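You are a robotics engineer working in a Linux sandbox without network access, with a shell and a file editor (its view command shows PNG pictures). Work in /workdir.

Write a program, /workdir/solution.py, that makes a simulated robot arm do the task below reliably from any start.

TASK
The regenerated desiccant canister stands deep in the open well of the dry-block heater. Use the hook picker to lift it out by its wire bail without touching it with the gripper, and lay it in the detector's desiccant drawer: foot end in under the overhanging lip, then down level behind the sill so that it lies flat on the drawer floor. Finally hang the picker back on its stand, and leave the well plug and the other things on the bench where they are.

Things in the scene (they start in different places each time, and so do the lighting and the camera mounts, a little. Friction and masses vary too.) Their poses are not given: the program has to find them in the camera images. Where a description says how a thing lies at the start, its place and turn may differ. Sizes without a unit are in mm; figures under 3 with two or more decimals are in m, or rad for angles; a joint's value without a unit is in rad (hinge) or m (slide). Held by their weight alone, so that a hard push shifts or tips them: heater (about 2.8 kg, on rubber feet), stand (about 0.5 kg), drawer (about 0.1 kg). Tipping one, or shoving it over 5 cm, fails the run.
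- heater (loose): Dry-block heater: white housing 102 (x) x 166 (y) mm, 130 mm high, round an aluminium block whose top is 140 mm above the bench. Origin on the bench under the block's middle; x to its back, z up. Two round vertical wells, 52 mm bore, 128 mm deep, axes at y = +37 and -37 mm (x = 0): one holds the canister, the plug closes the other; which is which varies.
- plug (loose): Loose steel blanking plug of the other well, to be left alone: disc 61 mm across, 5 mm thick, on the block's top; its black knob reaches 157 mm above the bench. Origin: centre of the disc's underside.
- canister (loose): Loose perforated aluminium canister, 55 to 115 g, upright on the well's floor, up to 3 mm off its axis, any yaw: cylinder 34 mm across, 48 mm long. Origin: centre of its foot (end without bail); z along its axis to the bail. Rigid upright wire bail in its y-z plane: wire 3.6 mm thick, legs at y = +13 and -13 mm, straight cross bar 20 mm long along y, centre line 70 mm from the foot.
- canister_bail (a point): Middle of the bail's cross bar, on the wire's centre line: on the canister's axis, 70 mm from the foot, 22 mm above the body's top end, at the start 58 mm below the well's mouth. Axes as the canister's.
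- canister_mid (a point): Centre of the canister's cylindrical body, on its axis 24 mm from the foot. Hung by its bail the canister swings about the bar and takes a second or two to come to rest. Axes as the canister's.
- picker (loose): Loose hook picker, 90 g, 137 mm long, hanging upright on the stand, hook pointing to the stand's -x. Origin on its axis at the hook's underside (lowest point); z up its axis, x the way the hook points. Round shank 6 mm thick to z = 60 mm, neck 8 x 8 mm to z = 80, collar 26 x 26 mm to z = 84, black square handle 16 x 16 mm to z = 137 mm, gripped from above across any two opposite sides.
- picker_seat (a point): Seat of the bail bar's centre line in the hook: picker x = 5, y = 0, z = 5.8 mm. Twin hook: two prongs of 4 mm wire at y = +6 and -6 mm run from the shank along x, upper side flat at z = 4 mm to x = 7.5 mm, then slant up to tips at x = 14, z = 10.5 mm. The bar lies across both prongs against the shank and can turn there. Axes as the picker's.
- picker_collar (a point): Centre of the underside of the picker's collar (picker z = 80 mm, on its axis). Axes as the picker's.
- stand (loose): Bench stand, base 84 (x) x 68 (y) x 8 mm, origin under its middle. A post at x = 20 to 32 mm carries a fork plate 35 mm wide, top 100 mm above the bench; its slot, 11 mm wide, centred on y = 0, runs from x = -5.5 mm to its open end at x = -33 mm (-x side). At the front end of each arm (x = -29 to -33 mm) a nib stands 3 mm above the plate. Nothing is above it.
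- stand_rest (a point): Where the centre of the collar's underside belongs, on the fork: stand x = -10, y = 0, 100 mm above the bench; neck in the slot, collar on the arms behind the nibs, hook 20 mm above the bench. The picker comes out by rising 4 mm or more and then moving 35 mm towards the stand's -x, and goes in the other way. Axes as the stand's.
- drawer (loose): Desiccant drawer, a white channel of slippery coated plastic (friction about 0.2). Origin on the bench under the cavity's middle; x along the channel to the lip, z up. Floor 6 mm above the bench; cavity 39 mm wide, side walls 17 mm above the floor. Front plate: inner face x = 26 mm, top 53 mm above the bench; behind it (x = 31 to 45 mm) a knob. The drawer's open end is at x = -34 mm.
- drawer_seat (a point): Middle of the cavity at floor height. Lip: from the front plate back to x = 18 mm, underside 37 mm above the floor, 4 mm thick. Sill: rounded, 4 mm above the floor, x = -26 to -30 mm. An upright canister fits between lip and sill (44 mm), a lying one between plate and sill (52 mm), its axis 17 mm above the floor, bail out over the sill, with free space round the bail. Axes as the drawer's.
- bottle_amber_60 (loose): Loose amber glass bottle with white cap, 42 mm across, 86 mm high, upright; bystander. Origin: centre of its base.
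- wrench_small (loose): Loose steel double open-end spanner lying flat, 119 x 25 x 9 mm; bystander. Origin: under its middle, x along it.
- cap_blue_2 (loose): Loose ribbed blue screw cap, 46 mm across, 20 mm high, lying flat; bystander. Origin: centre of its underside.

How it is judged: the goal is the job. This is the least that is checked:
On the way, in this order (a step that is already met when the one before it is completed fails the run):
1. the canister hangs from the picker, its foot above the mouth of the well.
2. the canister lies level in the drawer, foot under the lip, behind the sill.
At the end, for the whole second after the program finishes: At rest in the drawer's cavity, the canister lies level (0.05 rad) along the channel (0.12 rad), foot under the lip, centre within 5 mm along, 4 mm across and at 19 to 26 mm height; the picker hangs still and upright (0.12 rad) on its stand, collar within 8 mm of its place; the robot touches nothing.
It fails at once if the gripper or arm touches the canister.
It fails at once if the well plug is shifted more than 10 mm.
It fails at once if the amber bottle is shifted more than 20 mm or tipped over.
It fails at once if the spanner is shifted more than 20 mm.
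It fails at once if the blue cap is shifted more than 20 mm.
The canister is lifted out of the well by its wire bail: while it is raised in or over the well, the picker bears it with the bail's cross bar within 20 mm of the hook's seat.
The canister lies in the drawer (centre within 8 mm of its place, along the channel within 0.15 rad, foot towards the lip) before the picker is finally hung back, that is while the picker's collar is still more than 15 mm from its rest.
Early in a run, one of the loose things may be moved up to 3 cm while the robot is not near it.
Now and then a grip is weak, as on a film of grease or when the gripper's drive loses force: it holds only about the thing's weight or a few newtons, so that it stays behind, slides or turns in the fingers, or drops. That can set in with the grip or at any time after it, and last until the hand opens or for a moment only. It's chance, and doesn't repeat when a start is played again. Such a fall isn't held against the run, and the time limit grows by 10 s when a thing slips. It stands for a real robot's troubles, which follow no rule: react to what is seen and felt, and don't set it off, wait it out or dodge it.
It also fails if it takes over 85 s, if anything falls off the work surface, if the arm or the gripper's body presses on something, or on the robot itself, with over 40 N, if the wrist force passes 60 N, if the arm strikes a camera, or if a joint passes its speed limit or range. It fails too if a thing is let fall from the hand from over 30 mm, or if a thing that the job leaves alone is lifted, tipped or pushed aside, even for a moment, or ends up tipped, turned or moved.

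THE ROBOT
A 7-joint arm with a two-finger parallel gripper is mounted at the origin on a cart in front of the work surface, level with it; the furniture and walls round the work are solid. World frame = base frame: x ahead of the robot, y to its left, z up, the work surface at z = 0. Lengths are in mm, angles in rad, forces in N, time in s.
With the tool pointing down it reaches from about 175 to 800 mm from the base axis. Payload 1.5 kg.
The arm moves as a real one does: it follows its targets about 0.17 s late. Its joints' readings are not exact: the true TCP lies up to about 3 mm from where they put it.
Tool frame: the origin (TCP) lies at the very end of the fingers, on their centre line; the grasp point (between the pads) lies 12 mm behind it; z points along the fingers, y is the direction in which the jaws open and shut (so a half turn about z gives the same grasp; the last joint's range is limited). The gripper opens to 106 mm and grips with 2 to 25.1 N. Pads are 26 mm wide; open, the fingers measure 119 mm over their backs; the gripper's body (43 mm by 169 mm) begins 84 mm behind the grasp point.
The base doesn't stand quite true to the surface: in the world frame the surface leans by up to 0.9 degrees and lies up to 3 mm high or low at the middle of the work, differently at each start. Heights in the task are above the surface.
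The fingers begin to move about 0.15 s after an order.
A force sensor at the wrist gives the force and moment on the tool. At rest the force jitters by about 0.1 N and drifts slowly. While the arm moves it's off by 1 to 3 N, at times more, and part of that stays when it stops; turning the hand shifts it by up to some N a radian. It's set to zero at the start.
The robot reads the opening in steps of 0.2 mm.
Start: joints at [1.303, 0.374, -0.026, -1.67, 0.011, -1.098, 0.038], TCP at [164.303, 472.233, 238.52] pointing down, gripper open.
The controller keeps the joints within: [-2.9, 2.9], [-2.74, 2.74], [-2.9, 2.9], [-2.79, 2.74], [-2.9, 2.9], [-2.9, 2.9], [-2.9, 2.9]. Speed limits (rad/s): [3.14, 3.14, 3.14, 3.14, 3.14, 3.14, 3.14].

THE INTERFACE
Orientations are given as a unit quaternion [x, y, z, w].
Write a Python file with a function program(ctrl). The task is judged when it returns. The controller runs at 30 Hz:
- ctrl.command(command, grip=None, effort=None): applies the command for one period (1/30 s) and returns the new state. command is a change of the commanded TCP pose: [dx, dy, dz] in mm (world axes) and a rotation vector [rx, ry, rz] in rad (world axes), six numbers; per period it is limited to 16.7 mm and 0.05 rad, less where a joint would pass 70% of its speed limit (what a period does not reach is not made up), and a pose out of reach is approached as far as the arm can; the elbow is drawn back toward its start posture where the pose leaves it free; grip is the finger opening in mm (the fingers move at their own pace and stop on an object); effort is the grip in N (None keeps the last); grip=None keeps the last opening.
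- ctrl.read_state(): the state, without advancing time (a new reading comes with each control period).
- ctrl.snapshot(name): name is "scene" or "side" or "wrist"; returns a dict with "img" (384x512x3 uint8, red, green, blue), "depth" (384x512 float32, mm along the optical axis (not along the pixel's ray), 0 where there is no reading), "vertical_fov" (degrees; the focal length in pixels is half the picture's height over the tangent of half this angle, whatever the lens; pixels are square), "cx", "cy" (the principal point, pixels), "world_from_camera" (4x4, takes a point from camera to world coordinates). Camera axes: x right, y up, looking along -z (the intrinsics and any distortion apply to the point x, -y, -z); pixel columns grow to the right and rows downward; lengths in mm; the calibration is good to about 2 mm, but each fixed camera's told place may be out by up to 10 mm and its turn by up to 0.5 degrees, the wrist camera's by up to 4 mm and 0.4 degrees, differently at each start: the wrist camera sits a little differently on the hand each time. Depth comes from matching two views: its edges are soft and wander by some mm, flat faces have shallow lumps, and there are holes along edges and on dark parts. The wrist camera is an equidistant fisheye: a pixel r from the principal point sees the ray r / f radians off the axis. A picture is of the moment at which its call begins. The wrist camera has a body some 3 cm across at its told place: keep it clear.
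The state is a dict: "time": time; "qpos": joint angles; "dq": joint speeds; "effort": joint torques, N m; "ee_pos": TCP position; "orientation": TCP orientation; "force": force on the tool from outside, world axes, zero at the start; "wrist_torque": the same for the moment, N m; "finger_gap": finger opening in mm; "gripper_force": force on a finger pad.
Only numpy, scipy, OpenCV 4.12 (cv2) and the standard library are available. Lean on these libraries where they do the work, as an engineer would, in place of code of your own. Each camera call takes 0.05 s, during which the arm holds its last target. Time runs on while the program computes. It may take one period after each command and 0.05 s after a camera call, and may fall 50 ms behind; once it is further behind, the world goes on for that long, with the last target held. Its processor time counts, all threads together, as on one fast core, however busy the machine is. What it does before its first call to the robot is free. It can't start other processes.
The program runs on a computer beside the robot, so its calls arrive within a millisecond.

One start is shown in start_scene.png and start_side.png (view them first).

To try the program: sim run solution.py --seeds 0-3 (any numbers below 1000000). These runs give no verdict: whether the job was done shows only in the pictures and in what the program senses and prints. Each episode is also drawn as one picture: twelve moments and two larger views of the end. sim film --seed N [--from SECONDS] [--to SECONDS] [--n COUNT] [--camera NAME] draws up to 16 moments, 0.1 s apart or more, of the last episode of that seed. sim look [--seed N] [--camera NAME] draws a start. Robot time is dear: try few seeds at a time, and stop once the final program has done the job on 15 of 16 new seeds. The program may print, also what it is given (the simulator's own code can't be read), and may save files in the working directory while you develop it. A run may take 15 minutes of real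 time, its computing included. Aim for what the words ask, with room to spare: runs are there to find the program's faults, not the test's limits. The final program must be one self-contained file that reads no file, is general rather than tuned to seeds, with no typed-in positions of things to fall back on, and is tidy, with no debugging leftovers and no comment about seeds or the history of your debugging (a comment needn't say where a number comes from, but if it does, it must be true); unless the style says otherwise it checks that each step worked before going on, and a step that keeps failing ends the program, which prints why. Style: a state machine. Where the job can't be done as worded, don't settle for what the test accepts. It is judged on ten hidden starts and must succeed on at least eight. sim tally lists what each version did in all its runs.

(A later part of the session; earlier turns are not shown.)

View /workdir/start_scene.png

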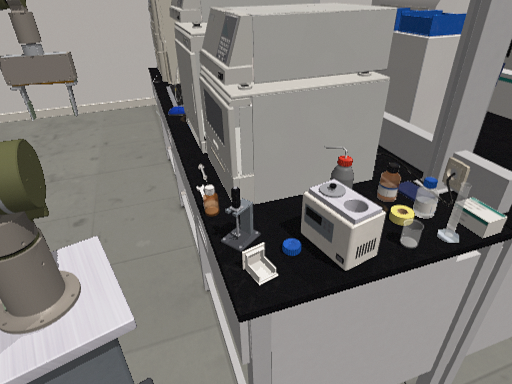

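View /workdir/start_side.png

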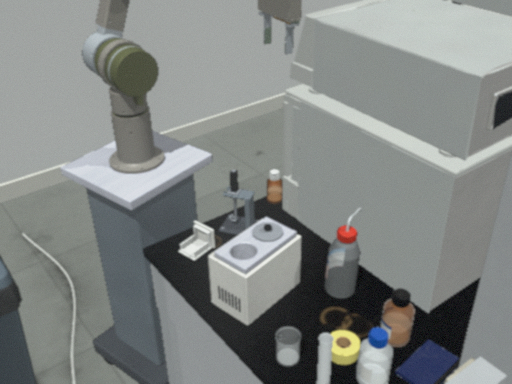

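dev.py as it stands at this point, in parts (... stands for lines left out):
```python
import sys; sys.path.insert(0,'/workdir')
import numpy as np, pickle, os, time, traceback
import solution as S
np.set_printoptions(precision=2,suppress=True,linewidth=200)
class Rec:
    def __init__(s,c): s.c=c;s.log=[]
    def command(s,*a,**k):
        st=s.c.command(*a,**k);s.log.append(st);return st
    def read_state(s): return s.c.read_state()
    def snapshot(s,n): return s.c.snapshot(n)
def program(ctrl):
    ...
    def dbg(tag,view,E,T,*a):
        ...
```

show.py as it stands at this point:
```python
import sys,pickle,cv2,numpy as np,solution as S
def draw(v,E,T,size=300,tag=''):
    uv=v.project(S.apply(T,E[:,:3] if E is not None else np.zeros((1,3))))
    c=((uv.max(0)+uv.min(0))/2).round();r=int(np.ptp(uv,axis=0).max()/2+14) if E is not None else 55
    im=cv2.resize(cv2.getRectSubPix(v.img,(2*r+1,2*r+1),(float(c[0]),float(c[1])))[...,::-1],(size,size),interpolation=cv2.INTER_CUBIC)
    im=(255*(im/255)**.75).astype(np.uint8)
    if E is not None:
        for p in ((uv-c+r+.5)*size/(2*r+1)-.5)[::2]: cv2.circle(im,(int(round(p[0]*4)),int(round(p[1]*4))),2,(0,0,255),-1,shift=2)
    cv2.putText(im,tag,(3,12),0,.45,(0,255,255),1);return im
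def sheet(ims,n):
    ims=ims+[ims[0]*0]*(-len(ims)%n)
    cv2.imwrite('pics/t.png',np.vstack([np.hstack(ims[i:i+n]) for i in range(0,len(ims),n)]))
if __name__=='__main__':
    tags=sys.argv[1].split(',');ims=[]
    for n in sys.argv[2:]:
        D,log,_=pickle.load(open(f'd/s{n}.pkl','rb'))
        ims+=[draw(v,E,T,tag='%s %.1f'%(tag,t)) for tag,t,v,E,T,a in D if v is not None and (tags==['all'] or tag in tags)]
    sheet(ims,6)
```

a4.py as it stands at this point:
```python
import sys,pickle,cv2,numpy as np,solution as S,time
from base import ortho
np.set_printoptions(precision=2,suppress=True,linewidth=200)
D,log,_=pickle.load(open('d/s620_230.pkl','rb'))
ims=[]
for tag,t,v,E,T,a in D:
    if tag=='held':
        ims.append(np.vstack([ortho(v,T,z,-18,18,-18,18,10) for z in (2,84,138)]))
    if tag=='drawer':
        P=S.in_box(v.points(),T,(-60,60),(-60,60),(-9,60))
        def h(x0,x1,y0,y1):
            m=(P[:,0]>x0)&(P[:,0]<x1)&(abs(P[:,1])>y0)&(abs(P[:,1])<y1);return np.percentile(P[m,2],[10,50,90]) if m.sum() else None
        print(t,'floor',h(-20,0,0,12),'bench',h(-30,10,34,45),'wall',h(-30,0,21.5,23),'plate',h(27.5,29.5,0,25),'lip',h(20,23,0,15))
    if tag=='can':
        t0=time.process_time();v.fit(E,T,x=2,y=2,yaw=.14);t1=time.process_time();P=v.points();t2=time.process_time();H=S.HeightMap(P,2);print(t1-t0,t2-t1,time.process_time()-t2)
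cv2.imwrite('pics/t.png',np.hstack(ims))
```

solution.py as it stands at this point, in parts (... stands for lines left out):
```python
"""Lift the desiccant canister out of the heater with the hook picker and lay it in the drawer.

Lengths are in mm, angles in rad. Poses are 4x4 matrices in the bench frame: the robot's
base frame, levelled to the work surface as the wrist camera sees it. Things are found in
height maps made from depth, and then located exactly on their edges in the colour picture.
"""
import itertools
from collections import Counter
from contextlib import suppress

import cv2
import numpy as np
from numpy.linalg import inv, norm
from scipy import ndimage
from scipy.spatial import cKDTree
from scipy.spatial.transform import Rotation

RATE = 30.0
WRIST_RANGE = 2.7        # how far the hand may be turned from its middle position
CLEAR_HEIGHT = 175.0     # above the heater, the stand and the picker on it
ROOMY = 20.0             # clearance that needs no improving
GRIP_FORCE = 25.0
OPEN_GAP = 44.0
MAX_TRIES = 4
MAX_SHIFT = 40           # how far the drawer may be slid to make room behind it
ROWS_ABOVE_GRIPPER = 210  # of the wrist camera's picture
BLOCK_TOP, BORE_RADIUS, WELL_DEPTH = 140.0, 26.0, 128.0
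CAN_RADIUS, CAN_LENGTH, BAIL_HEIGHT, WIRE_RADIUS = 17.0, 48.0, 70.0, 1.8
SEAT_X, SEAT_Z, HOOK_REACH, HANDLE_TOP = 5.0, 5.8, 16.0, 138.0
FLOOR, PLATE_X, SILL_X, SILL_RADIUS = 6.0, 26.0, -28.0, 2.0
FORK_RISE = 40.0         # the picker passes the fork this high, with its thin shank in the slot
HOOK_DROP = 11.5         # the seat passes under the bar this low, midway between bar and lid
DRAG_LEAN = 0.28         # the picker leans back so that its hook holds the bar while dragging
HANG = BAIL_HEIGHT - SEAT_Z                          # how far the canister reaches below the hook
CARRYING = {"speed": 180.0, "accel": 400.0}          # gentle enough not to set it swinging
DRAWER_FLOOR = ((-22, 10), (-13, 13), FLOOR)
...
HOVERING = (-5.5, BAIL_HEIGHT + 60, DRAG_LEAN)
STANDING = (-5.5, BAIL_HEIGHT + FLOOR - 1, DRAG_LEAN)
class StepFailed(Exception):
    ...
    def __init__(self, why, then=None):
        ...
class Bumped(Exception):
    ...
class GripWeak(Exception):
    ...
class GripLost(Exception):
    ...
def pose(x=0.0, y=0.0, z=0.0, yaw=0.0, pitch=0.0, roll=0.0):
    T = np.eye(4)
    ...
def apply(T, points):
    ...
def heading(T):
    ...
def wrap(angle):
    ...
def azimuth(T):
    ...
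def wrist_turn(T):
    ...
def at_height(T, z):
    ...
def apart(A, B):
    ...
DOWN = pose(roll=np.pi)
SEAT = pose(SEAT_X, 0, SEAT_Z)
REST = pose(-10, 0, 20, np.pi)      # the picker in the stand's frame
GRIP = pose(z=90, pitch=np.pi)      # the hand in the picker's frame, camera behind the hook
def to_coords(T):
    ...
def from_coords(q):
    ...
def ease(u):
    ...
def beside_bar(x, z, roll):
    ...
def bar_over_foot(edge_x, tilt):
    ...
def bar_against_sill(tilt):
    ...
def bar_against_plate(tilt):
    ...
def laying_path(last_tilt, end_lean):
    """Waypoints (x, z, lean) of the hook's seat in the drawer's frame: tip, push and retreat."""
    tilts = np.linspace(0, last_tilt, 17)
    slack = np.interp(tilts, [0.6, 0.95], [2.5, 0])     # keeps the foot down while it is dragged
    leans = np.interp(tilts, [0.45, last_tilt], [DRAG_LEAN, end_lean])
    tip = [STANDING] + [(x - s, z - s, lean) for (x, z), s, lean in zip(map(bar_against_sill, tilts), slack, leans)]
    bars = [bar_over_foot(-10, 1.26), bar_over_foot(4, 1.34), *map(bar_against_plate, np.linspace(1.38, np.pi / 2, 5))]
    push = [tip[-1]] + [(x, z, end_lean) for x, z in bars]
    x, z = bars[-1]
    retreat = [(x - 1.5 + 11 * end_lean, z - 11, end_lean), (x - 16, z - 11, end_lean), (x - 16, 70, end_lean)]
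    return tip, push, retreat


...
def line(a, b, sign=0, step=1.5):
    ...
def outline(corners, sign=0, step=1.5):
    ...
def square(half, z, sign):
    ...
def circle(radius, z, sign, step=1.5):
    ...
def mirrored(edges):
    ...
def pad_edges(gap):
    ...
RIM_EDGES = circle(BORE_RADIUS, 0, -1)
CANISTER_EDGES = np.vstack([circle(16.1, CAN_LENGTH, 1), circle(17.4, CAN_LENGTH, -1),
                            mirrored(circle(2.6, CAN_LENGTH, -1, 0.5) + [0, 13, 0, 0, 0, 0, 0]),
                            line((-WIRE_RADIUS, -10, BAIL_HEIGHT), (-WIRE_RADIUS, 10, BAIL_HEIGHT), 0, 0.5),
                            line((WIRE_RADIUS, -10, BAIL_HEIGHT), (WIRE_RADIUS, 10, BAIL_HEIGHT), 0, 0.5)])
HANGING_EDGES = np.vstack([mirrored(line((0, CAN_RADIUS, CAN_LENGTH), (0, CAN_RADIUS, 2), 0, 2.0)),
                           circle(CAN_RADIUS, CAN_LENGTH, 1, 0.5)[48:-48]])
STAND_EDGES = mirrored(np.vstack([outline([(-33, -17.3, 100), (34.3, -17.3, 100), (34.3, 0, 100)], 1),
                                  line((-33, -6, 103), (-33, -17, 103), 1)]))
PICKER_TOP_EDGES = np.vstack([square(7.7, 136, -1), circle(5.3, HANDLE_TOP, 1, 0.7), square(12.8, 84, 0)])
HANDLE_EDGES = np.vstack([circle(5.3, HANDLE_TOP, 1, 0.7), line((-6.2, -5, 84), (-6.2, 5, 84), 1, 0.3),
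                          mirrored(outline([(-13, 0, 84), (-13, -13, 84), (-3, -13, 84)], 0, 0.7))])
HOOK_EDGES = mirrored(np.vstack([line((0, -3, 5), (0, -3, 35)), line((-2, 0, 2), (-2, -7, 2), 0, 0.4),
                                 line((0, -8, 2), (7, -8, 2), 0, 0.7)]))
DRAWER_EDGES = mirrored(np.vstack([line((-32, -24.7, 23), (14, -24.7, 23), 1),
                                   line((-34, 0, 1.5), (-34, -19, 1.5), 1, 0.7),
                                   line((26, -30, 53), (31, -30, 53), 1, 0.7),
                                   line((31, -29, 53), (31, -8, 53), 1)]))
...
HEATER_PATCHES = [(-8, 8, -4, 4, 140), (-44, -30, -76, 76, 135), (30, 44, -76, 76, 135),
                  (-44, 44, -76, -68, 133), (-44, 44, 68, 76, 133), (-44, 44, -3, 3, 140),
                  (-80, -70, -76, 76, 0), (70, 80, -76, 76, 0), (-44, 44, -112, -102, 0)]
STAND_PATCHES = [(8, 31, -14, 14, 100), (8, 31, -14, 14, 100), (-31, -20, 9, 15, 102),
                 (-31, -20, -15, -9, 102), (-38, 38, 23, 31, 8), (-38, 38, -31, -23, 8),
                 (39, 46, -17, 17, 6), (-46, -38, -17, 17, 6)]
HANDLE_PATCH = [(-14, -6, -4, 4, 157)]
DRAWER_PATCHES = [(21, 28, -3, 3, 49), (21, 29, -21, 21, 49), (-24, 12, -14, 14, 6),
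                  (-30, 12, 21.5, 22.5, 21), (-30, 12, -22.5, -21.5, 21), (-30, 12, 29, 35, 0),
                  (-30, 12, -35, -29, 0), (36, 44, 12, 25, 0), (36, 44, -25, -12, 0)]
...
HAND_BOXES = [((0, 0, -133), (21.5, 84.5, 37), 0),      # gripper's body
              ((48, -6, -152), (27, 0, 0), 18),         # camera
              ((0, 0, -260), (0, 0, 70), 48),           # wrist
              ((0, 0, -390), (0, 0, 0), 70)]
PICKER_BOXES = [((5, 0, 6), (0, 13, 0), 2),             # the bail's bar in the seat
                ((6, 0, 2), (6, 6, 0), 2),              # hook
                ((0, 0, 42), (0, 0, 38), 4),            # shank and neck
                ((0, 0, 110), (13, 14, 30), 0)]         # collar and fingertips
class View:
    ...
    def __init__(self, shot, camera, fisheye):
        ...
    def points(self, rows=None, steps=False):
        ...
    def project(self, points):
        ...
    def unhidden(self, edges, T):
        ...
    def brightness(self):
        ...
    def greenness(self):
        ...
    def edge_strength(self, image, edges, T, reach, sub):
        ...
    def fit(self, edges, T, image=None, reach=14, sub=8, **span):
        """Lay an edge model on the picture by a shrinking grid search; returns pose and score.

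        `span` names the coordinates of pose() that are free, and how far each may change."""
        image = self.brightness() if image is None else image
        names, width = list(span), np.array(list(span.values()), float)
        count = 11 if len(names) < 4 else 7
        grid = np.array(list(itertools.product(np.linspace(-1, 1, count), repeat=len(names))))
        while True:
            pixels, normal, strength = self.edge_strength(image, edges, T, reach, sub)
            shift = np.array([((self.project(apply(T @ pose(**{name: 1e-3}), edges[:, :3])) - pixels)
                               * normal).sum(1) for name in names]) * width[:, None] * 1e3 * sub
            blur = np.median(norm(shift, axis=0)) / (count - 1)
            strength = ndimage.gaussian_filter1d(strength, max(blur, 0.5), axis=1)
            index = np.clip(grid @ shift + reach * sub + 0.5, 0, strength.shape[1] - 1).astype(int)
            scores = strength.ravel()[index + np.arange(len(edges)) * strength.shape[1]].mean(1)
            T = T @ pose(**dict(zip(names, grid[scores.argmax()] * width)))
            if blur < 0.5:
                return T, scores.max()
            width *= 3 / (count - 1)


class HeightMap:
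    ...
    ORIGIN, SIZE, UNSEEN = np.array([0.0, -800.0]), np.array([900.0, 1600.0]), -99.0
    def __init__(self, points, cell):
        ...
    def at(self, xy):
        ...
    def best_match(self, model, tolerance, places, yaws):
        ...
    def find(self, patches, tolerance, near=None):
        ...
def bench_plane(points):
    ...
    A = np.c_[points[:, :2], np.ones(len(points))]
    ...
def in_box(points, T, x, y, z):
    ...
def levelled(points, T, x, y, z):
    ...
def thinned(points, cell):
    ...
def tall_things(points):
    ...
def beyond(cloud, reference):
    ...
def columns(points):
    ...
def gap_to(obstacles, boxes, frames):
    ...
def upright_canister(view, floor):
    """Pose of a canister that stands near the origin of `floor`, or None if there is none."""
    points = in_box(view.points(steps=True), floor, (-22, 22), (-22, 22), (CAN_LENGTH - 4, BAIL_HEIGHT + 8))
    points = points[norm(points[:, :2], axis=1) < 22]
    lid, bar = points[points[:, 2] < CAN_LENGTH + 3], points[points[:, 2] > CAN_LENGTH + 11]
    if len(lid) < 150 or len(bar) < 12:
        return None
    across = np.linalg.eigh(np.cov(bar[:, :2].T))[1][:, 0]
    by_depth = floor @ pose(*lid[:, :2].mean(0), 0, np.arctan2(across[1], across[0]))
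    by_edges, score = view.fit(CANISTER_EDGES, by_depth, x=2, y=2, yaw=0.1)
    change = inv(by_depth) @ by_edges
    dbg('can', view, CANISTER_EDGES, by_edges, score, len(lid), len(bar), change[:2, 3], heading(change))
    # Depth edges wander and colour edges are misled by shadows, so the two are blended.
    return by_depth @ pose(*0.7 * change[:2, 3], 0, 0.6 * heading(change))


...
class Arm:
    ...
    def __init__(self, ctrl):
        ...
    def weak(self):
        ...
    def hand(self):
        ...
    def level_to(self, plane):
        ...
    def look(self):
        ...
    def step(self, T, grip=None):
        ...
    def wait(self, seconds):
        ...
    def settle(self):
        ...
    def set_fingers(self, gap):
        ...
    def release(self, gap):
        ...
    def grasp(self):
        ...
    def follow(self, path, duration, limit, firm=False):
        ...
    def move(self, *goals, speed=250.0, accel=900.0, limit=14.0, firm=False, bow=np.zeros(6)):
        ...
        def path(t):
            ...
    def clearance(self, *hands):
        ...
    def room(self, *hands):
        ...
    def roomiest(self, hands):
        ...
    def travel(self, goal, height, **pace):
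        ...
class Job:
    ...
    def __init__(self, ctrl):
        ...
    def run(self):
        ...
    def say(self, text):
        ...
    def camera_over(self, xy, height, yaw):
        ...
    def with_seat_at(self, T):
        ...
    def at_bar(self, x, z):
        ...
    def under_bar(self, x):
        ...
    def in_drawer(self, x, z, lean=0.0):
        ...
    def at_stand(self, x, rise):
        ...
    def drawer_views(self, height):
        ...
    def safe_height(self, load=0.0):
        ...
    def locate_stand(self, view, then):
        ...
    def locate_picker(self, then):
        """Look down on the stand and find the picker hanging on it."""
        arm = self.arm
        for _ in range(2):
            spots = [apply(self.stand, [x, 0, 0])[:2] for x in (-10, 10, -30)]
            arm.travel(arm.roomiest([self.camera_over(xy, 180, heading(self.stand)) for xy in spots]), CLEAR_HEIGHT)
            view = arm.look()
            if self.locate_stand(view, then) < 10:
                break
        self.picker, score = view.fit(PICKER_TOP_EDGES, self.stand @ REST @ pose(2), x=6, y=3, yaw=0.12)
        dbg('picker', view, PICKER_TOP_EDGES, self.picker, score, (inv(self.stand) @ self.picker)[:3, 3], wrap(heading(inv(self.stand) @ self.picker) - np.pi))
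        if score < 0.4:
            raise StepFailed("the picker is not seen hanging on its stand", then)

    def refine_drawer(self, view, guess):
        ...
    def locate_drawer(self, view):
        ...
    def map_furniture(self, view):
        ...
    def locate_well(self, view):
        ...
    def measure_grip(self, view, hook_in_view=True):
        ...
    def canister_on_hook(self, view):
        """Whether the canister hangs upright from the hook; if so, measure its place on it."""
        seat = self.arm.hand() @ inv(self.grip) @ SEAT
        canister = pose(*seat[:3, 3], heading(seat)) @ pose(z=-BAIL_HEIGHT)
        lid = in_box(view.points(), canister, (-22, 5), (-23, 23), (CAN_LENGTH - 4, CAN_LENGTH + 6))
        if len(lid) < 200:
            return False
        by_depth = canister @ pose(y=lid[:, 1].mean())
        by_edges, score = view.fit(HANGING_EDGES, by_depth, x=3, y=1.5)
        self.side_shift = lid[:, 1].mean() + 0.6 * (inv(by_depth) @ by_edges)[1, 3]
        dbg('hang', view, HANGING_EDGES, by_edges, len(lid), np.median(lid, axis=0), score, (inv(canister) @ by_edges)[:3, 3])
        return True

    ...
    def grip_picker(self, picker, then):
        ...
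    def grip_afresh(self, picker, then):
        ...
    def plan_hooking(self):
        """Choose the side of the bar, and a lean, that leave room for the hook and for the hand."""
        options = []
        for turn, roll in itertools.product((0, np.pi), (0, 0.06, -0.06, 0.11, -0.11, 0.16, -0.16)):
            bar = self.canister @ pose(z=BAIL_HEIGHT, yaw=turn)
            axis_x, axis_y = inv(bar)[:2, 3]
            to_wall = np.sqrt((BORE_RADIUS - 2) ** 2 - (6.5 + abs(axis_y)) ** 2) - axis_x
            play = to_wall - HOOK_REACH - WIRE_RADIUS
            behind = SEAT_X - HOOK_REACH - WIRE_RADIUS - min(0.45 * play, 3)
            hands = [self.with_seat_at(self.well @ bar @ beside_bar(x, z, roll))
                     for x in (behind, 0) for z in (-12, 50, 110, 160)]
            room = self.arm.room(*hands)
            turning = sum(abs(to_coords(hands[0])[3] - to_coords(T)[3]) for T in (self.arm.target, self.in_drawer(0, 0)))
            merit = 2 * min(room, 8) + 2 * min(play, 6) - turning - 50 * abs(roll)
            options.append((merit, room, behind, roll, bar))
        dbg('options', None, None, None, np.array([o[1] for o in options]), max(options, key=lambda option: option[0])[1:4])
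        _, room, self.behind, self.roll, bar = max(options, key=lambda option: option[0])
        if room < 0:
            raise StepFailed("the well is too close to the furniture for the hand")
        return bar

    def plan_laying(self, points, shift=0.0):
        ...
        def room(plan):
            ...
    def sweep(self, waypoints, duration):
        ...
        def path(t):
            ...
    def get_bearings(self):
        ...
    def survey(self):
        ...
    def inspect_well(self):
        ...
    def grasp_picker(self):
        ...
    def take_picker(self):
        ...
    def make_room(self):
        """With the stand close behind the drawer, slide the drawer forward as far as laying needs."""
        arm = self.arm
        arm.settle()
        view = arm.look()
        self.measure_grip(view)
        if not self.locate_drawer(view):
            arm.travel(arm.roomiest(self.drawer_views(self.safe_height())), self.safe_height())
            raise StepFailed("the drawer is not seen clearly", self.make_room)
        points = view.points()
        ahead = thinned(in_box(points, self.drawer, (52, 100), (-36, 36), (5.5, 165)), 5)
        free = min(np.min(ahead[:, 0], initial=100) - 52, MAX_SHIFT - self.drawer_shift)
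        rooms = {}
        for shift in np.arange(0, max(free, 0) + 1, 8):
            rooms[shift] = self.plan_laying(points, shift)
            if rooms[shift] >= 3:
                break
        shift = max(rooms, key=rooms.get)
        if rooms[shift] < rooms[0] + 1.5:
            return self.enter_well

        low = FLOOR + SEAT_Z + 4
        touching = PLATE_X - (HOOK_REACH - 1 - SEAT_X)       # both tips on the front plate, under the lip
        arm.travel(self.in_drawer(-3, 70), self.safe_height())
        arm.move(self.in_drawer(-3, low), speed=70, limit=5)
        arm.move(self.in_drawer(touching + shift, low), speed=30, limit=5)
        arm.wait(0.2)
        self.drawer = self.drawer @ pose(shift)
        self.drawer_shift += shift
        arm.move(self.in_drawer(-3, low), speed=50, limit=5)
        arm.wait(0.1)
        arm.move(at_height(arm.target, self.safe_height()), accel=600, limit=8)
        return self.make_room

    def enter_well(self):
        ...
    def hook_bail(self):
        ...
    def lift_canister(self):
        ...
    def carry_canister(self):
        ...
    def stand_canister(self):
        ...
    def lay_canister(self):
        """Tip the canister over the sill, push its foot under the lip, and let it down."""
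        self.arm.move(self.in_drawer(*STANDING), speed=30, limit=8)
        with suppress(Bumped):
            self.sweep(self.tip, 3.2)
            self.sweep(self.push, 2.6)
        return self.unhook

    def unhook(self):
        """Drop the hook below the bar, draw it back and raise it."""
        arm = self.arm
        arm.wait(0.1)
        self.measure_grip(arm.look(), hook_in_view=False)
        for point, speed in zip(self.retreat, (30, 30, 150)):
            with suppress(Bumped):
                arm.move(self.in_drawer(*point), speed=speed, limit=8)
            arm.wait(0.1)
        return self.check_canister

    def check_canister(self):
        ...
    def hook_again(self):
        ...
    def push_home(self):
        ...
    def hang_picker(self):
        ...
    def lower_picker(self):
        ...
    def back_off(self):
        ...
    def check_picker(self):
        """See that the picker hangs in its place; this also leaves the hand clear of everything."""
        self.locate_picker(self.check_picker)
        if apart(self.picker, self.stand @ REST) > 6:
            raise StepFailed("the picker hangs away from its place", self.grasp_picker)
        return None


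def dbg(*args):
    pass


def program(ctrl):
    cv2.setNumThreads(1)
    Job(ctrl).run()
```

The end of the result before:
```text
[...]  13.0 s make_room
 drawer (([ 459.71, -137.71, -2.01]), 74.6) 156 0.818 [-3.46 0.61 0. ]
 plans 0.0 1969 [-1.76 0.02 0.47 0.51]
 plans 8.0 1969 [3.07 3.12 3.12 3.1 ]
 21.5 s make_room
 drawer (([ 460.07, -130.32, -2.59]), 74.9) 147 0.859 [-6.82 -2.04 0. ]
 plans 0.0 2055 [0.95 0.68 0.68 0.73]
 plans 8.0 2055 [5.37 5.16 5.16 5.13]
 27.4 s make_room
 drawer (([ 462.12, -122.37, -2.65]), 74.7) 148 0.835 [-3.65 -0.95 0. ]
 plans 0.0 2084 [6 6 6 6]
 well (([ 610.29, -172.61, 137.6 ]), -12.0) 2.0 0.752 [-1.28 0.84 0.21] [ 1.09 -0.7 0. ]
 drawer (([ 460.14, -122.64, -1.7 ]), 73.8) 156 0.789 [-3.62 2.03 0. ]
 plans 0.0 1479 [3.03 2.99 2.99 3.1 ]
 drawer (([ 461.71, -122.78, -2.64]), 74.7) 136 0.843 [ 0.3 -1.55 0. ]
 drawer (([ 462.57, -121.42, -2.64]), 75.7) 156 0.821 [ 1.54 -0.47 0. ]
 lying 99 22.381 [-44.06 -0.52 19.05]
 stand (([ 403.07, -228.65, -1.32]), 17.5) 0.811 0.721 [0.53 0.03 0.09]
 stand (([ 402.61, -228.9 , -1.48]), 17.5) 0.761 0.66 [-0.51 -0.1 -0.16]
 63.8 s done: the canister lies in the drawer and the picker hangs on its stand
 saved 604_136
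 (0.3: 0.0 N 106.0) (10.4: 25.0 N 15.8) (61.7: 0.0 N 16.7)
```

```bash
cd /workdir; python3 - <<'E'
s=open('solution.py').read()
def rep(a,b,n=1):
    global s
    assert s.count(a)==n,(a,s.count(a))
    s=s.replace(a,b)
def between(a,b,new):
    global s
    i=s.index(a);j=s.index(b,i);s=s[:i]+new+s[j:]
between("        rooms = {}\n","        low = FLOOR",'''        rooms = {}
        for shift in np.arange(0, max(free, 0) + 1, 8):
            rooms[shift] = self.plan_laying(points, shift)
            if rooms[shift] >= (5 if shift else 2):
                break
        shift = max(rooms, key=rooms.get)
        if rooms[shift] < rooms[0] + 1.5:
            return self.enter_well

''')
rep('''        with suppress(Bumped):
            self.sweep(self.tip, 3.2)
            self.sweep(self.push, 2.6)
''','''        try:
            self.sweep(self.tip, 3.2)
        except Bumped:
            self.arm.move(self.in_drawer(*STANDING), self.in_drawer(*HOVERING), speed=50)
            self.arm.settle()
            raise StepFailed("the picker met something while tipping the canister", self.stand_canister) from None
        with suppress(Bumped):      # the result is checked once the hook is out of the way
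            self.sweep(self.push, 2.6)
''')
rep('''        if score < 0.4:
            raise StepFailed("the picker is not seen hanging''','''        top = in_box(view.points(), self.picker, (-4, 4), (-4, 4), (HANDLE_TOP - 2, HANDLE_TOP + 2))
        if score < 0.4 or len(top) < 50:
            raise StepFailed("the picker is not seen hanging''')
rep("        while True:\n            pixels","        for _ in range(10):\n            pixels")
rep('''                return T, scores.max()
            width *= 3 / (count - 1)
''','''                break
            width *= 3 / (count - 1)
        return T, scores.max()
''')
rep('''        return max(options, key=lambda option: option[0])''','',0)
rep('''    tip = [STANDING] + [(x - s, z - s, lean) for (x, z), s, lean in zip(map(bar_against_sill, tilts), slack, leans)]
    bars = [bar_over_foot(-10, 1.26), bar_over_foot(4, 1.34), *map(bar_against_plate, np.linspace(1.38, np.pi / 2, 5))]
''','''    tip = [STANDING, *((x - s, z - s, lean) for (x, z), s, lean in zip(map(bar_against_sill, tilts), slack, leans))]
    bars = [bar_over_foot(-10, 1.26), bar_over_foot(4, 1.34)]
    bars += map(bar_against_plate, np.linspace(1.38, np.pi / 2, 5))
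''')
rep('''            turning = sum(abs(to_coords(hands[0])[3] - to_coords(T)[3]) for T in (self.arm.target, self.in_drawer(0, 0)))
''','''            turning = abs(np.diff([to_coords(T)[3] for T in (self.arm.target, hands[0], self.in_drawer(0, 0))])).sum()
''')
rep('''height maps made from depth, and then located exactly on their edges in the colour picture.
''','''height maps made from depth, and then located exactly on their edges in the colour picture.

The usual course of the states is
    get_bearings, survey, inspect_well, grasp_picker, take_picker, (make_room,) enter_well,
    hook_bail, lift_canister, carry_canister, stand_canister, lay_canister, unhook,
    check_canister, hang_picker, lower_picker, check_picker.
A state that fails names the state that remedies it; one that keeps failing ends the run.
''')
open('work.py','w').write(s)
E
cat > strip.py <<'E'
import re
s=open('work.py').read()
s=s.replace("def dbg(*args):\n    pass\n\n\n","")
s=''.join(l for l in s.splitlines(True) if not l.lstrip().startswith('dbg('))
s=s.replace("by_edges, score = view.fit","by_edges, _ = view.fit")
open('solution.py','w').write(s)
E
python3 strip.py; sed -i 's/import solution as S/import work as S/' dev.py; sed -i 's/solution as S/work as S/' fault.py show.py; grep -n dbg solution.py; awk 'length>120{print FILENAME": "FNR": "length}' solution.py; wc -l solution.py; python3 -m pyflakes solution.py 2>&1 | head
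sim run solution.py --seeds 100-115 > f1.txt; grep -E '^seed.*(ran|stopped)|peaks|failed|giving|done|make_room|Error' f1.txt | sed 's/(forces smoothed.*limit)//'
```

```text
1198 solution.py
seed 100: ran (54.73 s, 0.73 s of it while the program computed)
  peaks : {'wrist_N': 4.05, 'joint_speed': 0.45}
     53.4 s  done: the canister lies in the drawer and the picker hangs on its stand
seed 101: ran (53.81 s, 0.86 s of it while the program computed)
  peaks : {'wrist_N': 2.42, 'joint_speed': 0.5}
     52.3 s  done: the canister lies in the drawer and the picker hangs on its stand
seed 102: ran (51.43 s, 0.96 s of it while the program computed)
  peaks : {'wrist_N': 2.03, 'joint_speed': 0.46}
     50.1 s  done: the canister lies in the drawer and the picker hangs on its stand
seed 103: ran (54.74 s, 0.68 s of it while the program computed)
  peaks : {'wrist_N': 2.33, 'joint_speed': 0.45}
     53.3 s  done: the canister lies in the drawer and the picker hangs on its stand
seed 104: ran (62.73 s, 1.49 s of it while the program computed)
  peaks : {'wrist_N': 2.39, 'joint_speed': 0.54}
     12.9 s  make_room
     22.5 s  make_room
     61.4 s  done: the canister lies in the drawer and the picker hangs on its stand
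seed 105: ran (56.77 s, 1.27 s of it while the program computed)
  peaks : {'wrist_N': 2.33, 'joint_speed': 0.43}
     55.3 s  done: the canister lies in the drawer and the picker hangs on its stand
seed 106: ran (53.76 s, 0.86 s of it while the program computed)
  peaks : {'wrist_N': 2.07, 'joint_speed': 0.43}
     52.4 s  done: the canister lies in the drawer and the picker hangs on its stand
seed 107: ran (52.63 s, 0.89 s of it while the program computed)
  peaks : {'wrist_N': 2.1, 'joint_speed': 0.53}
     51.3 s  done: the canister lies in the drawer and the picker hangs on its stand
seed 108: ran (52.54 s, 1.36 s of it while the program computed)
  peaks : {'wrist_N': 2.42, 'joint_speed': 0.53}
     12.1 s  make_room
     51.2 s  done: the canister lies in the drawer and the picker hangs on its stand
seed 109: ran (54.06 s, 0.97 s of it while the program computed)
  peaks : {'wrist_N': 2.43, 'joint_speed': 0.55}
     52.7 s  done: the canister lies in the drawer and the picker hangs on its stand
seed 110: ran (56.79 s, 1.12 s of it while the program computed)
  peaks : {'wrist_N': 2.25, 'joint_speed': 0.48}
     13.9 s  take_picker failed: the grip was weak
     55.4 s  done: the canister lies in the drawer and the picker hangs on its stand
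seed 111: ran (55.29 s, 1.51 s of it while the program computed)
  peaks : {'wrist_N': 2.15, 'joint_speed': 0.5}
     12.9 s  make_room
     53.9 s  done: the canister lies in the drawer and the picker hangs on its stand
seed 112: ran (50.6 s, 1.15 s of it while the program computed)
  peaks : {'wrist_N': 2.35, 'joint_speed': 0.52}
     11.8 s  make_room
     49.2 s  done: the canister lies in the drawer and the picker hangs on its stand
seed 113: ran (53.19 s, 0.62 s of it while the program computed)
  peaks : {'wrist_N': 2.46, 'joint_speed': 0.41}
     51.8 s  done: the canister lies in the drawer and the picker hangs on its stand
seed 114: ran (55.56 s, 1.21 s of it while the program computed)
  peaks : {'wrist_N': 2.33, 'joint_speed': 0.49}
     13.0 s  make_room
     54.2 s  done: the canister lies in the drawer and the picker hangs on its stand
seed 115: ran (52.26 s, 0.92 s of it while the program computed)
  peaks : {'wrist_N': 2.12, 'joint_speed': 0.4}
     50.9 s  done: the canister lies in the drawer and the picker hangs on its stand
```

```bash
cd /workdir; grep -oE 'def [a-z_]+' solution.py | sort | uniq -d; python3 - <<'E'
import re,cv2,numpy as np
fs=re.findall(r'seed (\d+) drawn, picture: (\S+)',open('f1.txt').read())
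A=[];B=[]
for s,f in fs:
    im=cv2.imread(f);w=cv2.resize(im[675:1030,60:540],(480,355));cv2.putText(w,s,(5,40),0,.8,(0,255,255),2);A.append(w)
    a=im[70:190,100:250];b=im[450+70:450+190,900+100:900+250]
    B.append(cv2.resize(np.hstack([a,b,np.clip(cv2.absdiff(a,b).astype(int)*2,0,255).astype(np.uint8)]),None,fx=1.4,fy=1.4))
cv2.imwrite('pics/t.png',np.vstack([np.hstack(A[i:i+4]) for i in range(0,16,4)]))
B+=[B[0]*0]*2
cv2.imwrite('pics/t2.png',np.vstack([np.hstack(B[i:i+3]) for i in range(0,18,3)]))
E
sim tally | tail -12
```

View /workdir/pics/t.png

View /workdir/pics/t2.png

```text
def __init__
def path
def room
version 1, probe.py: 1 runs, on seeds 0; peak wrist force 0 N, highest fall 0 mm, largest shift of a thing to be left alone 0 mm
version 2, probe.py: 8 runs, on seeds 1-8; peak wrist force 0 N, highest fall 0 mm, largest shift of a thing to be left alone 1 mm
version 3, probe2.py: 1 runs, on seeds 0; peak wrist force 1 N, highest fall 0 mm, largest shift of a thing to be left alone 0 mm
version 4, probe3.py: 8 runs, on seeds 1-8; peak wrist force 41 N, highest fall 0 mm, largest shift of a thing to be left alone 0 mm
version 5, dev.py: 1 runs, on seeds 0; peak wrist force 2 N, highest fall 1 mm, largest shift of a thing to be left alone 0 mm
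version 6, dev.py: 22 runs, on seeds 1-8,10-19; peak wrist force 38 N, highest fall 1 mm, largest shift of a thing to be left alone 0 mm
version 7, dev.py: 19 runs, on seeds 13-15,22-33; peak wrist force 2 N, highest fall 1 mm, largest shift of a thing to be left alone 0 mm
version 8, fault.py: 2 runs, on seeds 20-21; peak wrist force 6 N, highest fall 2 mm, largest shift of a thing to be left alone 0 mm
version 9, solution.py as it stands: 16 runs, on seeds 100-115; peak wrist force 4 N, highest fall 1 mm, largest shift of a thing to be left alone 0 mm
```

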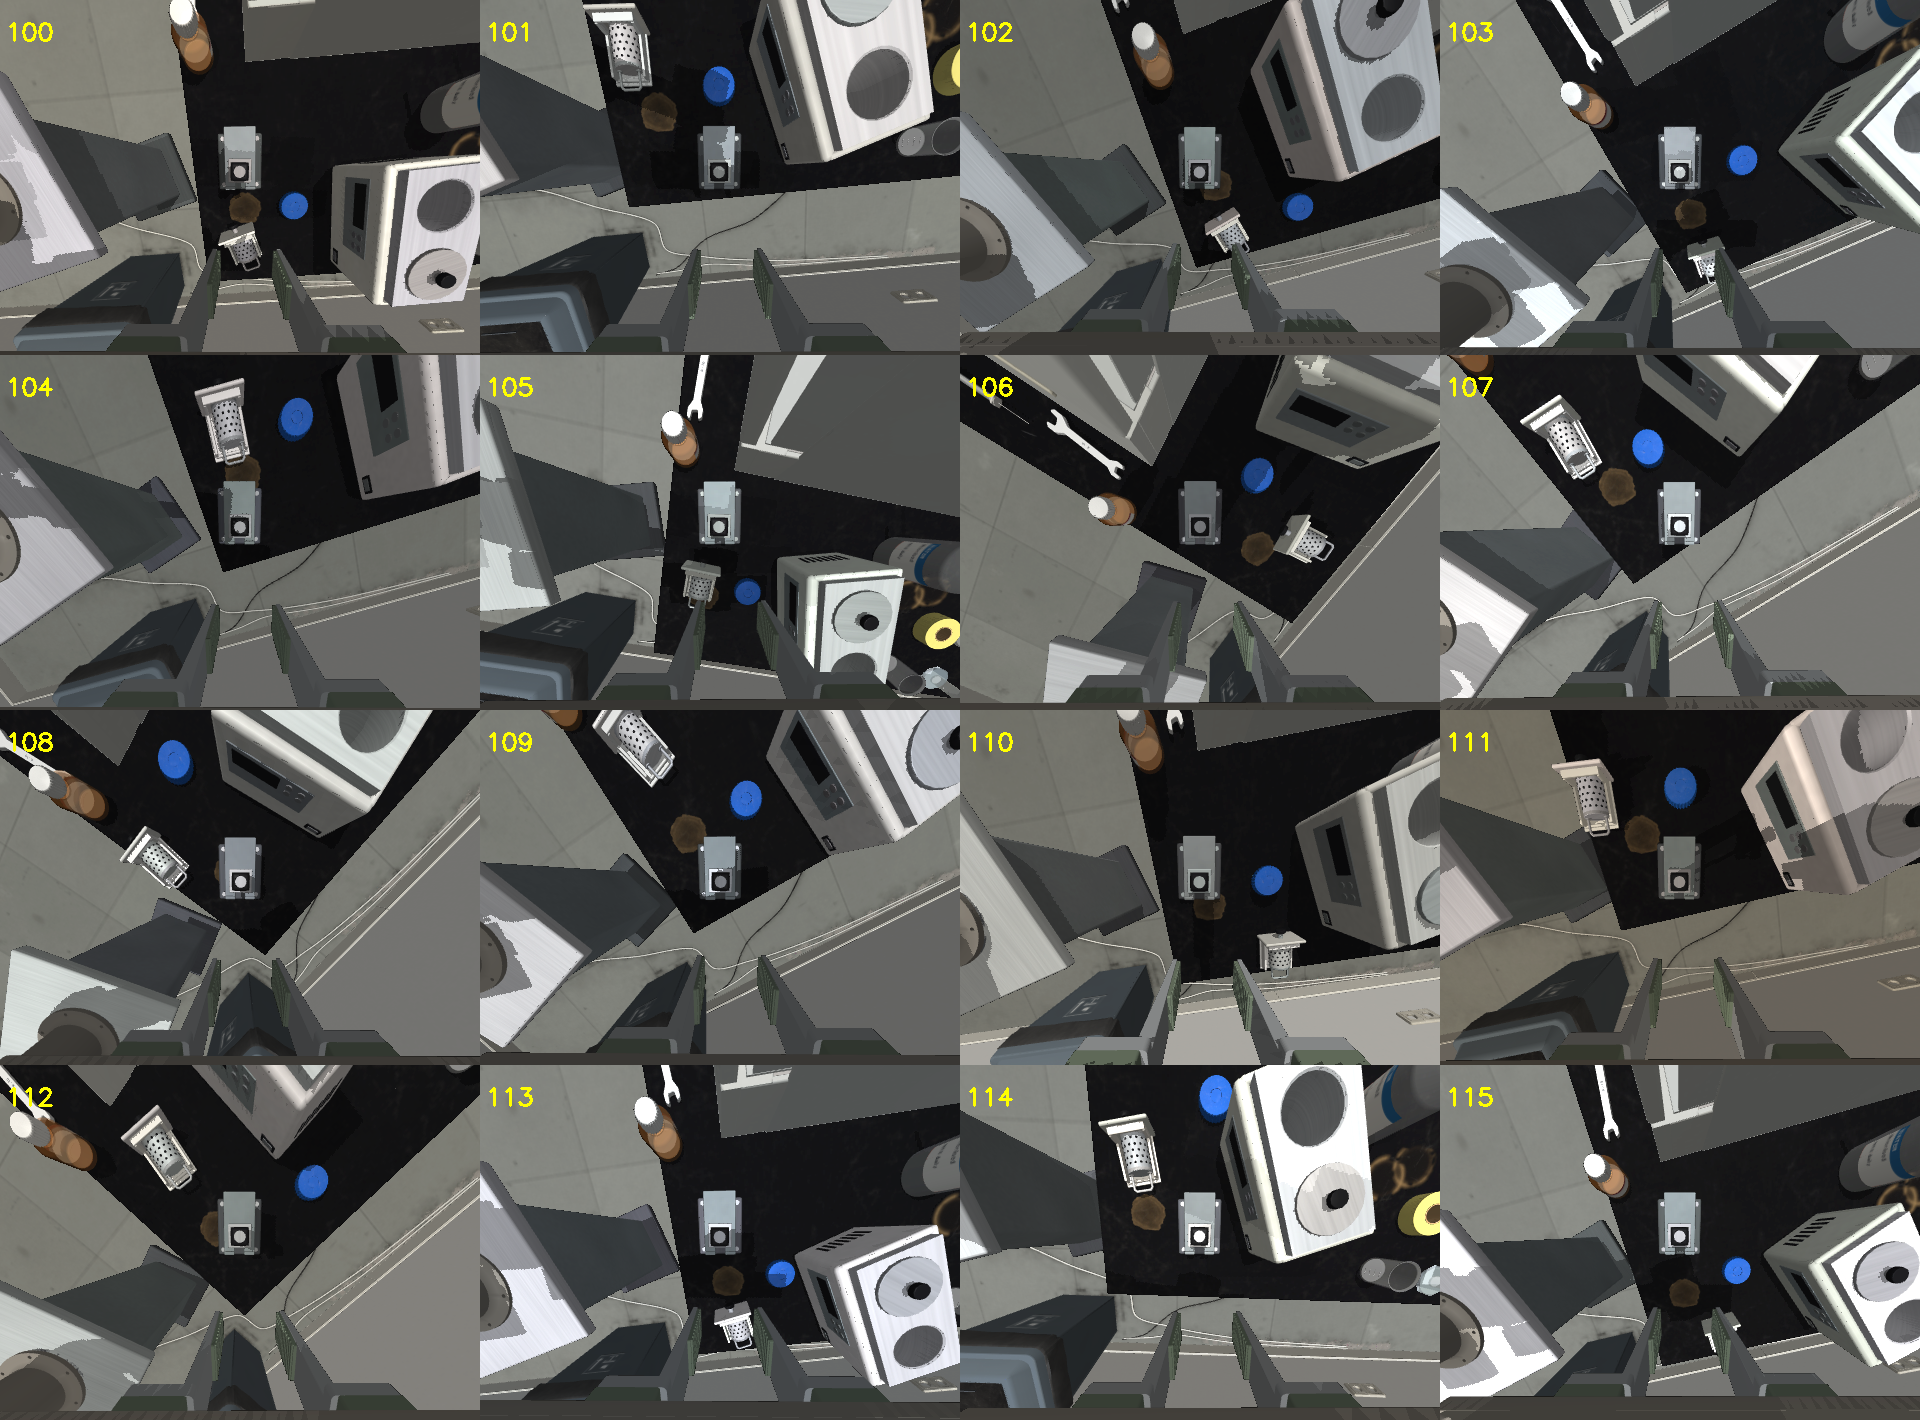

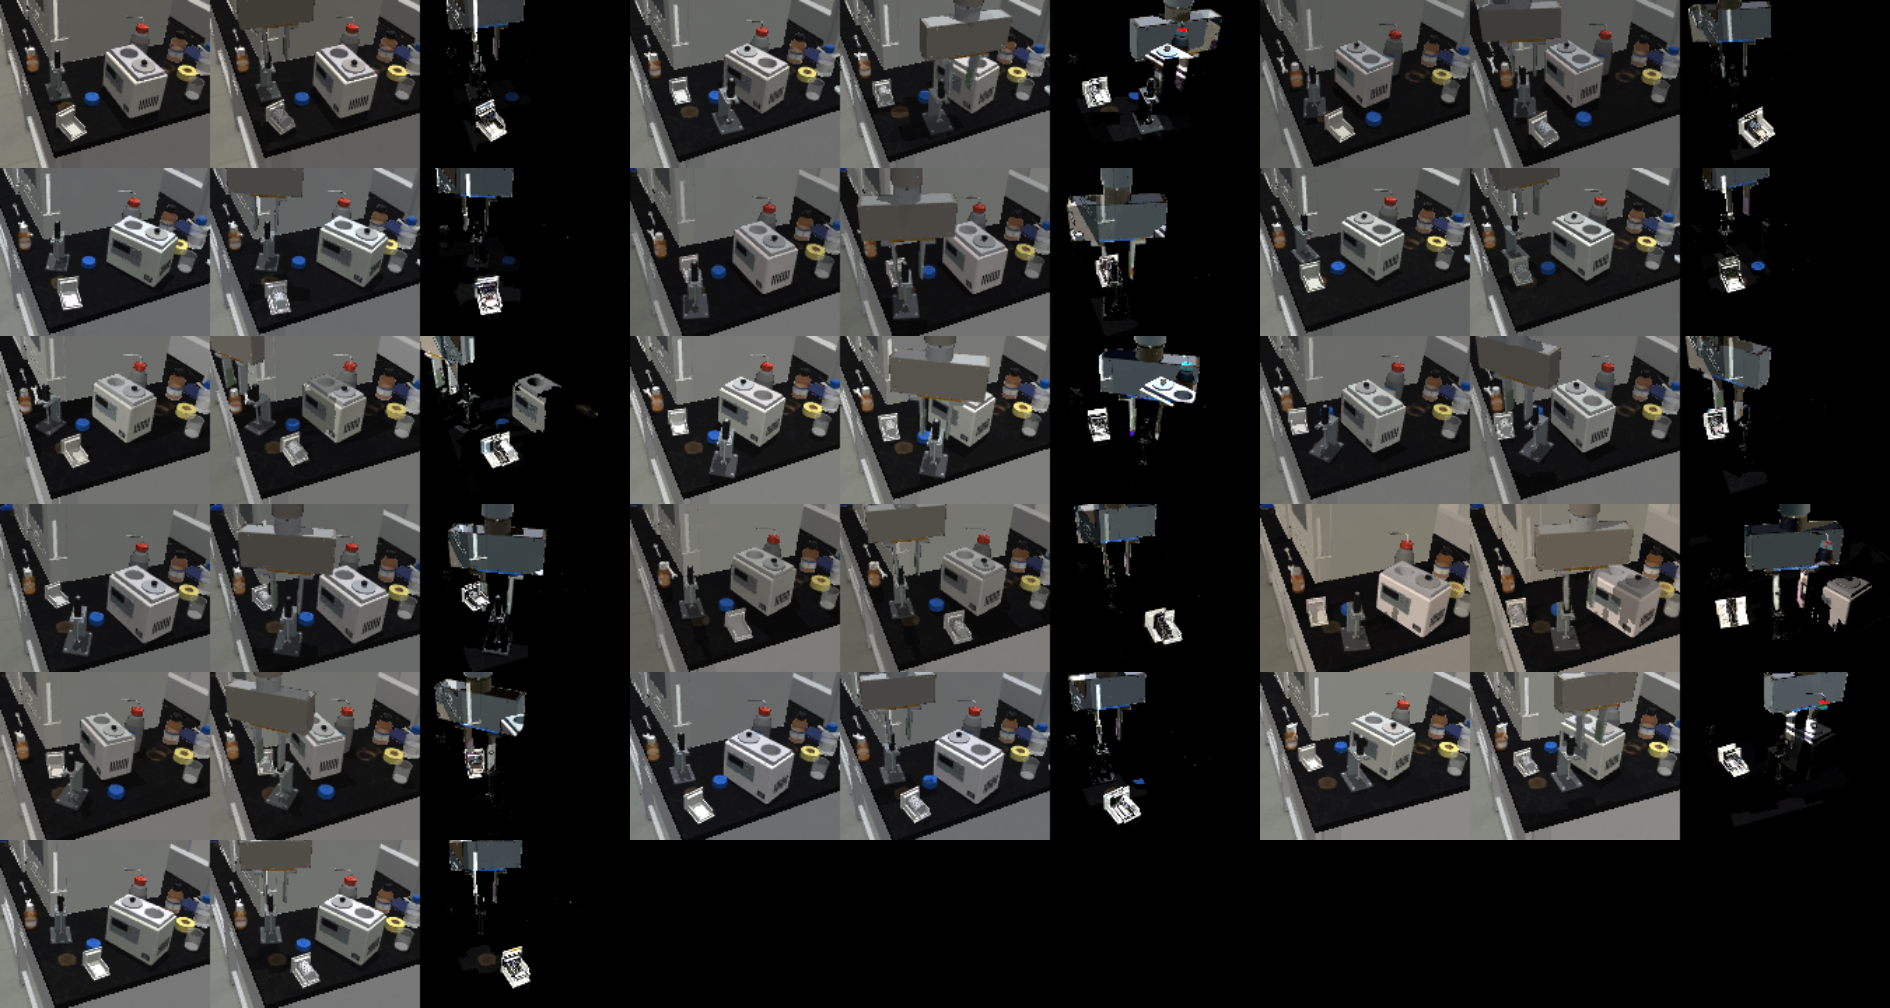

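```bash
cd /workdir; sed -n '/def enter_well/,$p' solution.py; grep -n -i -E 'seed|debug|open\(|pickle' solution.py; mkdir -p dev_files; mv a?.py probe*.py base.py u.py v1.py o*.txt all.txt fault.* dev.py show.py plot.py strip.py work.py *.sh f1.txt dev_files/; rm -rf d __pycache__; ls
```

```text
    def enter_well(self):
        """Measure hook and well in one picture, then lower the hook beside the bar."""
        arm = self.arm
        bar = self.plan_hooking()
        self.bar, height = self.well @ bar, self.safe_height()
        arm.travel(arm.roomiest([at_height(self.at_bar(x, 0), height) for x in (75, 55, 30, 0, self.behind)]), height)
        view = arm.look()
        self.measure_grip(view)
        if self.locate_well(view) > 6:
            raise StepFailed("the heater has moved", self.inspect_well)
        self.bar = self.well @ bar
        arm.travel(self.at_bar(self.behind, 76), arm.target[2, 3])
        try:
            arm.move(self.at_bar(self.behind, 14), limit=5)
            arm.move(self.under_bar(self.behind), speed=35, limit=4)
        except Bumped:
            arm.move(self.at_bar(self.behind, 76), speed=80)
            raise StepFailed("the hook met something on its way down", self.inspect_well) from None
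        arm.wait(0.15)
        return self.hook_bail

    def hook_bail(self):
        """Slide the hook under the bar. Before that, a doubtful grip is renewed in the well."""
        arm = self.arm
        if arm.weak or self.slipped:
            self.measure_grip(arm.look(), hook_in_view=False)
            resting = pose(z=15 * abs(self.roll) - 3.8) @ self.under_bar(self.behind) @ inv(self.grip)
            self.grip_afresh(resting, None)
            self.measure_grip(arm.look(), hook_in_view=False)
            self.slipped = False
            arm.move(self.under_bar(self.behind))
            if arm.weak:
                raise StepFailed("the new grip is weak too", self.hook_bail)
        try:
            arm.move(self.under_bar(-0.5), speed=30, limit=4)
        except Bumped:
            arm.move(self.under_bar(self.behind), speed=30)
            arm.move(self.at_bar(self.behind, 76), speed=80)
            raise StepFailed("the hook met something under the bar", self.inspect_well) from None
        arm.wait(0.15)
        return self.lift_canister

    def lift_canister(self):
        """Take the canister's weight, see that the grip bears it, and lift it clear."""
        arm = self.arm
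        try:
            arm.move(self.at_bar(-0.5, 8), speed=30, limit=6, firm=True)
            arm.settle()
            self.measure_grip(arm.look(), hook_in_view=False)
            if self.slipped:
                raise GripWeak
            arm.move(at_height(arm.target, self.safe_height(HANG)), accel=500, limit=8, firm=True)
        except GripWeak:
            arm.settle()
            self.measure_grip(arm.look(), hook_in_view=False)
            self.slipped = True
            arm.move(self.at_bar(-0.5, 4), accel=400, limit=8)
            arm.move(self.under_bar(-1), speed=30, limit=8)
            arm.move(self.under_bar(self.behind), speed=30, limit=8)
            raise StepFailed("the grip was weak", self.hook_bail) from None
        arm.settle()
        view = arm.look()
        self.measure_grip(view)
        if not self.canister_on_hook(view):
            raise StepFailed("the canister is not on the hook", self.inspect_well)
        return self.carry_canister

    def carry_canister(self):
        """Bring the canister beside the drawer, measure the drawer, and come down over it."""
        arm, height = self.arm, self.safe_height(HANG)
        arm.travel(arm.roomiest(self.drawer_views(height)), height, **CARRYING)
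        view = arm.look()
        if not self.locate_drawer(view):
            raise StepFailed("the drawer is not seen clearly", self.carry_canister)
        if self.plan_laying(view.points()) < -6:
            raise StepFailed("there is no room behind the drawer to lay the canister down")
        arm.travel(self.in_drawer(*HOVERING), height - 20, **CARRYING)
        return self.stand_canister

    def stand_canister(self):
        """Set the canister upright on the drawer's floor, between lip and sill."""
        arm = self.arm
        view = arm.look()
        self.measure_grip(view)
        if not self.canister_on_hook(view):
            raise StepFailed("the canister has fallen off the hook")
        if not self.refine_drawer(view, levelled(view.points(), self.drawer, *DRAWER_FLOOR)):
            raise StepFailed("the drawer is not where it was seen", self.carry_canister)
        try:
            arm.move(self.in_drawer(*HOVERING), self.in_drawer(*STANDING), speed=50, accel=200, limit=6)
            arm.wait(0.25)
            view = arm.look()
            self.measure_grip(view)
            standing = self.canister_on_hook(view)
        except Bumped:
            standing = False
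        if not standing:
            arm.move(self.in_drawer(*HOVERING), **CARRYING)
            arm.settle()
            raise StepFailed("the canister did not go down into the drawer", self.stand_canister)
        return self.lay_canister

    def lay_canister(self):
        """Tip the canister over the sill, push its foot under the lip, and let it down."""
        self.arm.move(self.in_drawer(*STANDING), speed=30, limit=8)
        try:
            self.sweep(self.tip, 3.2)
        except Bumped:
            self.arm.move(self.in_drawer(*STANDING), self.in_drawer(*HOVERING), speed=50)
            self.arm.settle()
            raise StepFailed("the picker met something while tipping the canister", self.stand_canister) from None
        with suppress(Bumped):      # the result is checked once the hook is out of the way
            self.sweep(self.push, 2.6)
        return self.unhook

    def unhook(self):
        """Drop the hook below the bar, draw it back and raise it."""
        arm = self.arm
        arm.wait(0.1)
        self.measure_grip(arm.look(), hook_in_view=False)
        for point, speed in zip(self.retreat, (30, 30, 150)):
            with suppress(Bumped):
                arm.move(self.in_drawer(*point), speed=speed, limit=8)
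            arm.wait(0.1)
        return self.check_canister

    def check_canister(self):
        """See from above whether the canister lies flat on the floor, and if not, what to do."""
        arm = self.arm
        spots = [self.in_drawer(x, CLEAR_HEIGHT + SEAT_Z) for x in (20, 0, -20)]
        arm.travel(arm.roomiest(spots), self.safe_height() - 10)
        view = arm.look()
        self.measure_grip(view)
        if self.canister_on_hook(view):
            raise StepFailed("the canister is still on the hook", self.carry_canister)
        self.side_shift = 0.0
        if not self.refine_drawer(view, self.drawer):
            raise StepFailed("the drawer is not seen clearly", self.check_canister)
        upright = upright_canister(view, self.drawer @ pose(-4, 0, FLOOR))
        if upright is not None:
            facing_away = (inv(self.drawer) @ upright)[0, 0] < 0
            self.bar, self.roll = upright @ pose(z=BAIL_HEIGHT, yaw=np.pi * facing_away), 0.0
            raise StepFailed("the canister stands upright", self.hook_again)
        # With its bail end down on the floor, there is room for its foot only under the lip.
        back = in_box(view.points(), self.drawer, (-19, -7), (-7, 7), (25, 50))
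        if len(back) < 40:
            raise StepFailed("the canister is not in the drawer")
        axis_height = np.median(back[:, 2] - np.sqrt(CAN_RADIUS ** 2 - back[:, 1] ** 2))
        if axis_height > FLOOR + CAN_RADIUS + 0.8:
            raise StepFailed("the canister rests on the sill", self.push_home)
        self.laid = True
        return self.hang_picker

    def hook_again(self):
        """Take up the canister that stands upright in the drawer."""
        arm = self.arm
        arm.travel(self.at_bar(-17, 20), self.safe_height() - 10)
        for x, z in ((-17, -HOOK_DROP), (-0.5, -HOOK_DROP), (-0.5, 8)):
            arm.move(self.at_bar(x, z), speed=35, limit=6)
            arm.wait(0.1)
        arm.move(self.at_bar(-0.5, 55), **CARRYING)
        arm.move(self.in_drawer(*HOVERING), **CARRYING)
        arm.settle()
        return self.stand_canister

    def push_home(self):
        """Push a canister that rests on the sill forward by its bar, with the picker's shank."""
        (x, z, lean), (back, _, _), _ = self.retreat
        self.arm.travel(self.in_drawer(back - 12, 70, lean), self.safe_height() - 10)
        with suppress(Bumped):
            self.arm.move(self.in_drawer(back - 12, z, lean), speed=80, limit=5)
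            self.arm.move(self.in_drawer(x + 2.5, z, lean), speed=25, limit=5)
        self.arm.wait(0.3)
        return self.unhook

    def hang_picker(self):
        """Measure stand and picker in one picture, then bring the shank into the fork's slot."""
        arm = self.arm
        for _ in range(2):
            arm.travel(self.at_stand(-58, 100), self.safe_height())
            view = arm.look()
            self.measure_grip(view)
            if self.locate_stand(view, self.hang_picker) < 10:
                break
        try:
            arm.move(self.at_stand(-50, 100), self.at_stand(-50, FORK_RISE), limit=6)
            arm.move(self.at_stand(-12, FORK_RISE), speed=50, limit=5)
        except Bumped:
            arm.move(self.at_stand(-50, FORK_RISE), speed=50)
            raise StepFailed("the picker met something on its way into the fork", self.hang_picker) from None
        return self.lower_picker

    def lower_picker(self):
        """Let the collar down on the fork's arms and open the hand."""
        arm = self.arm
        arm.wait(0.2)
        self.measure_grip(arm.look(), hook_in_view=False)
        try:
            arm.move(self.at_stand(-12, FORK_RISE - 15), self.at_stand(-12, 3.5), speed=45, limit=5)
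        except Bumped:
            arm.move(self.at_stand(-12, FORK_RISE), speed=50)
            arm.move(self.at_stand(-50, FORK_RISE), speed=50)
            raise StepFailed("the picker did not go down in the fork", self.hang_picker) from None
        with suppress(Bumped):
            arm.move(self.at_stand(-12, 0.8), speed=10, limit=3)
        arm.wait(0.3)
        arm.release(OPEN_GAP)
        return self.check_picker

    def back_off(self):
        """After losing the picker, get clear. The job can go on if it fell back on its stand."""
        self.arm.release(OPEN_GAP)
        self.arm.move(at_height(self.arm.target, max(self.arm.target[2, 3] + 20, 230)), speed=120)
        return self.check_picker if self.laid else self.grasp_picker

    def check_picker(self):
        """See that the picker hangs in its place; this also leaves the hand clear of everything."""
        self.locate_picker(self.check_picker)
        if apart(self.picker, self.stand @ REST) > 6:
            raise StepFailed("the picker hangs away from its place", self.grasp_picker)
        return None


def program(ctrl):
    cv2.setNumThreads(1)
    Job(ctrl).run()
dev_files
pics
solution.py
start_scene.png
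start_side.png
```

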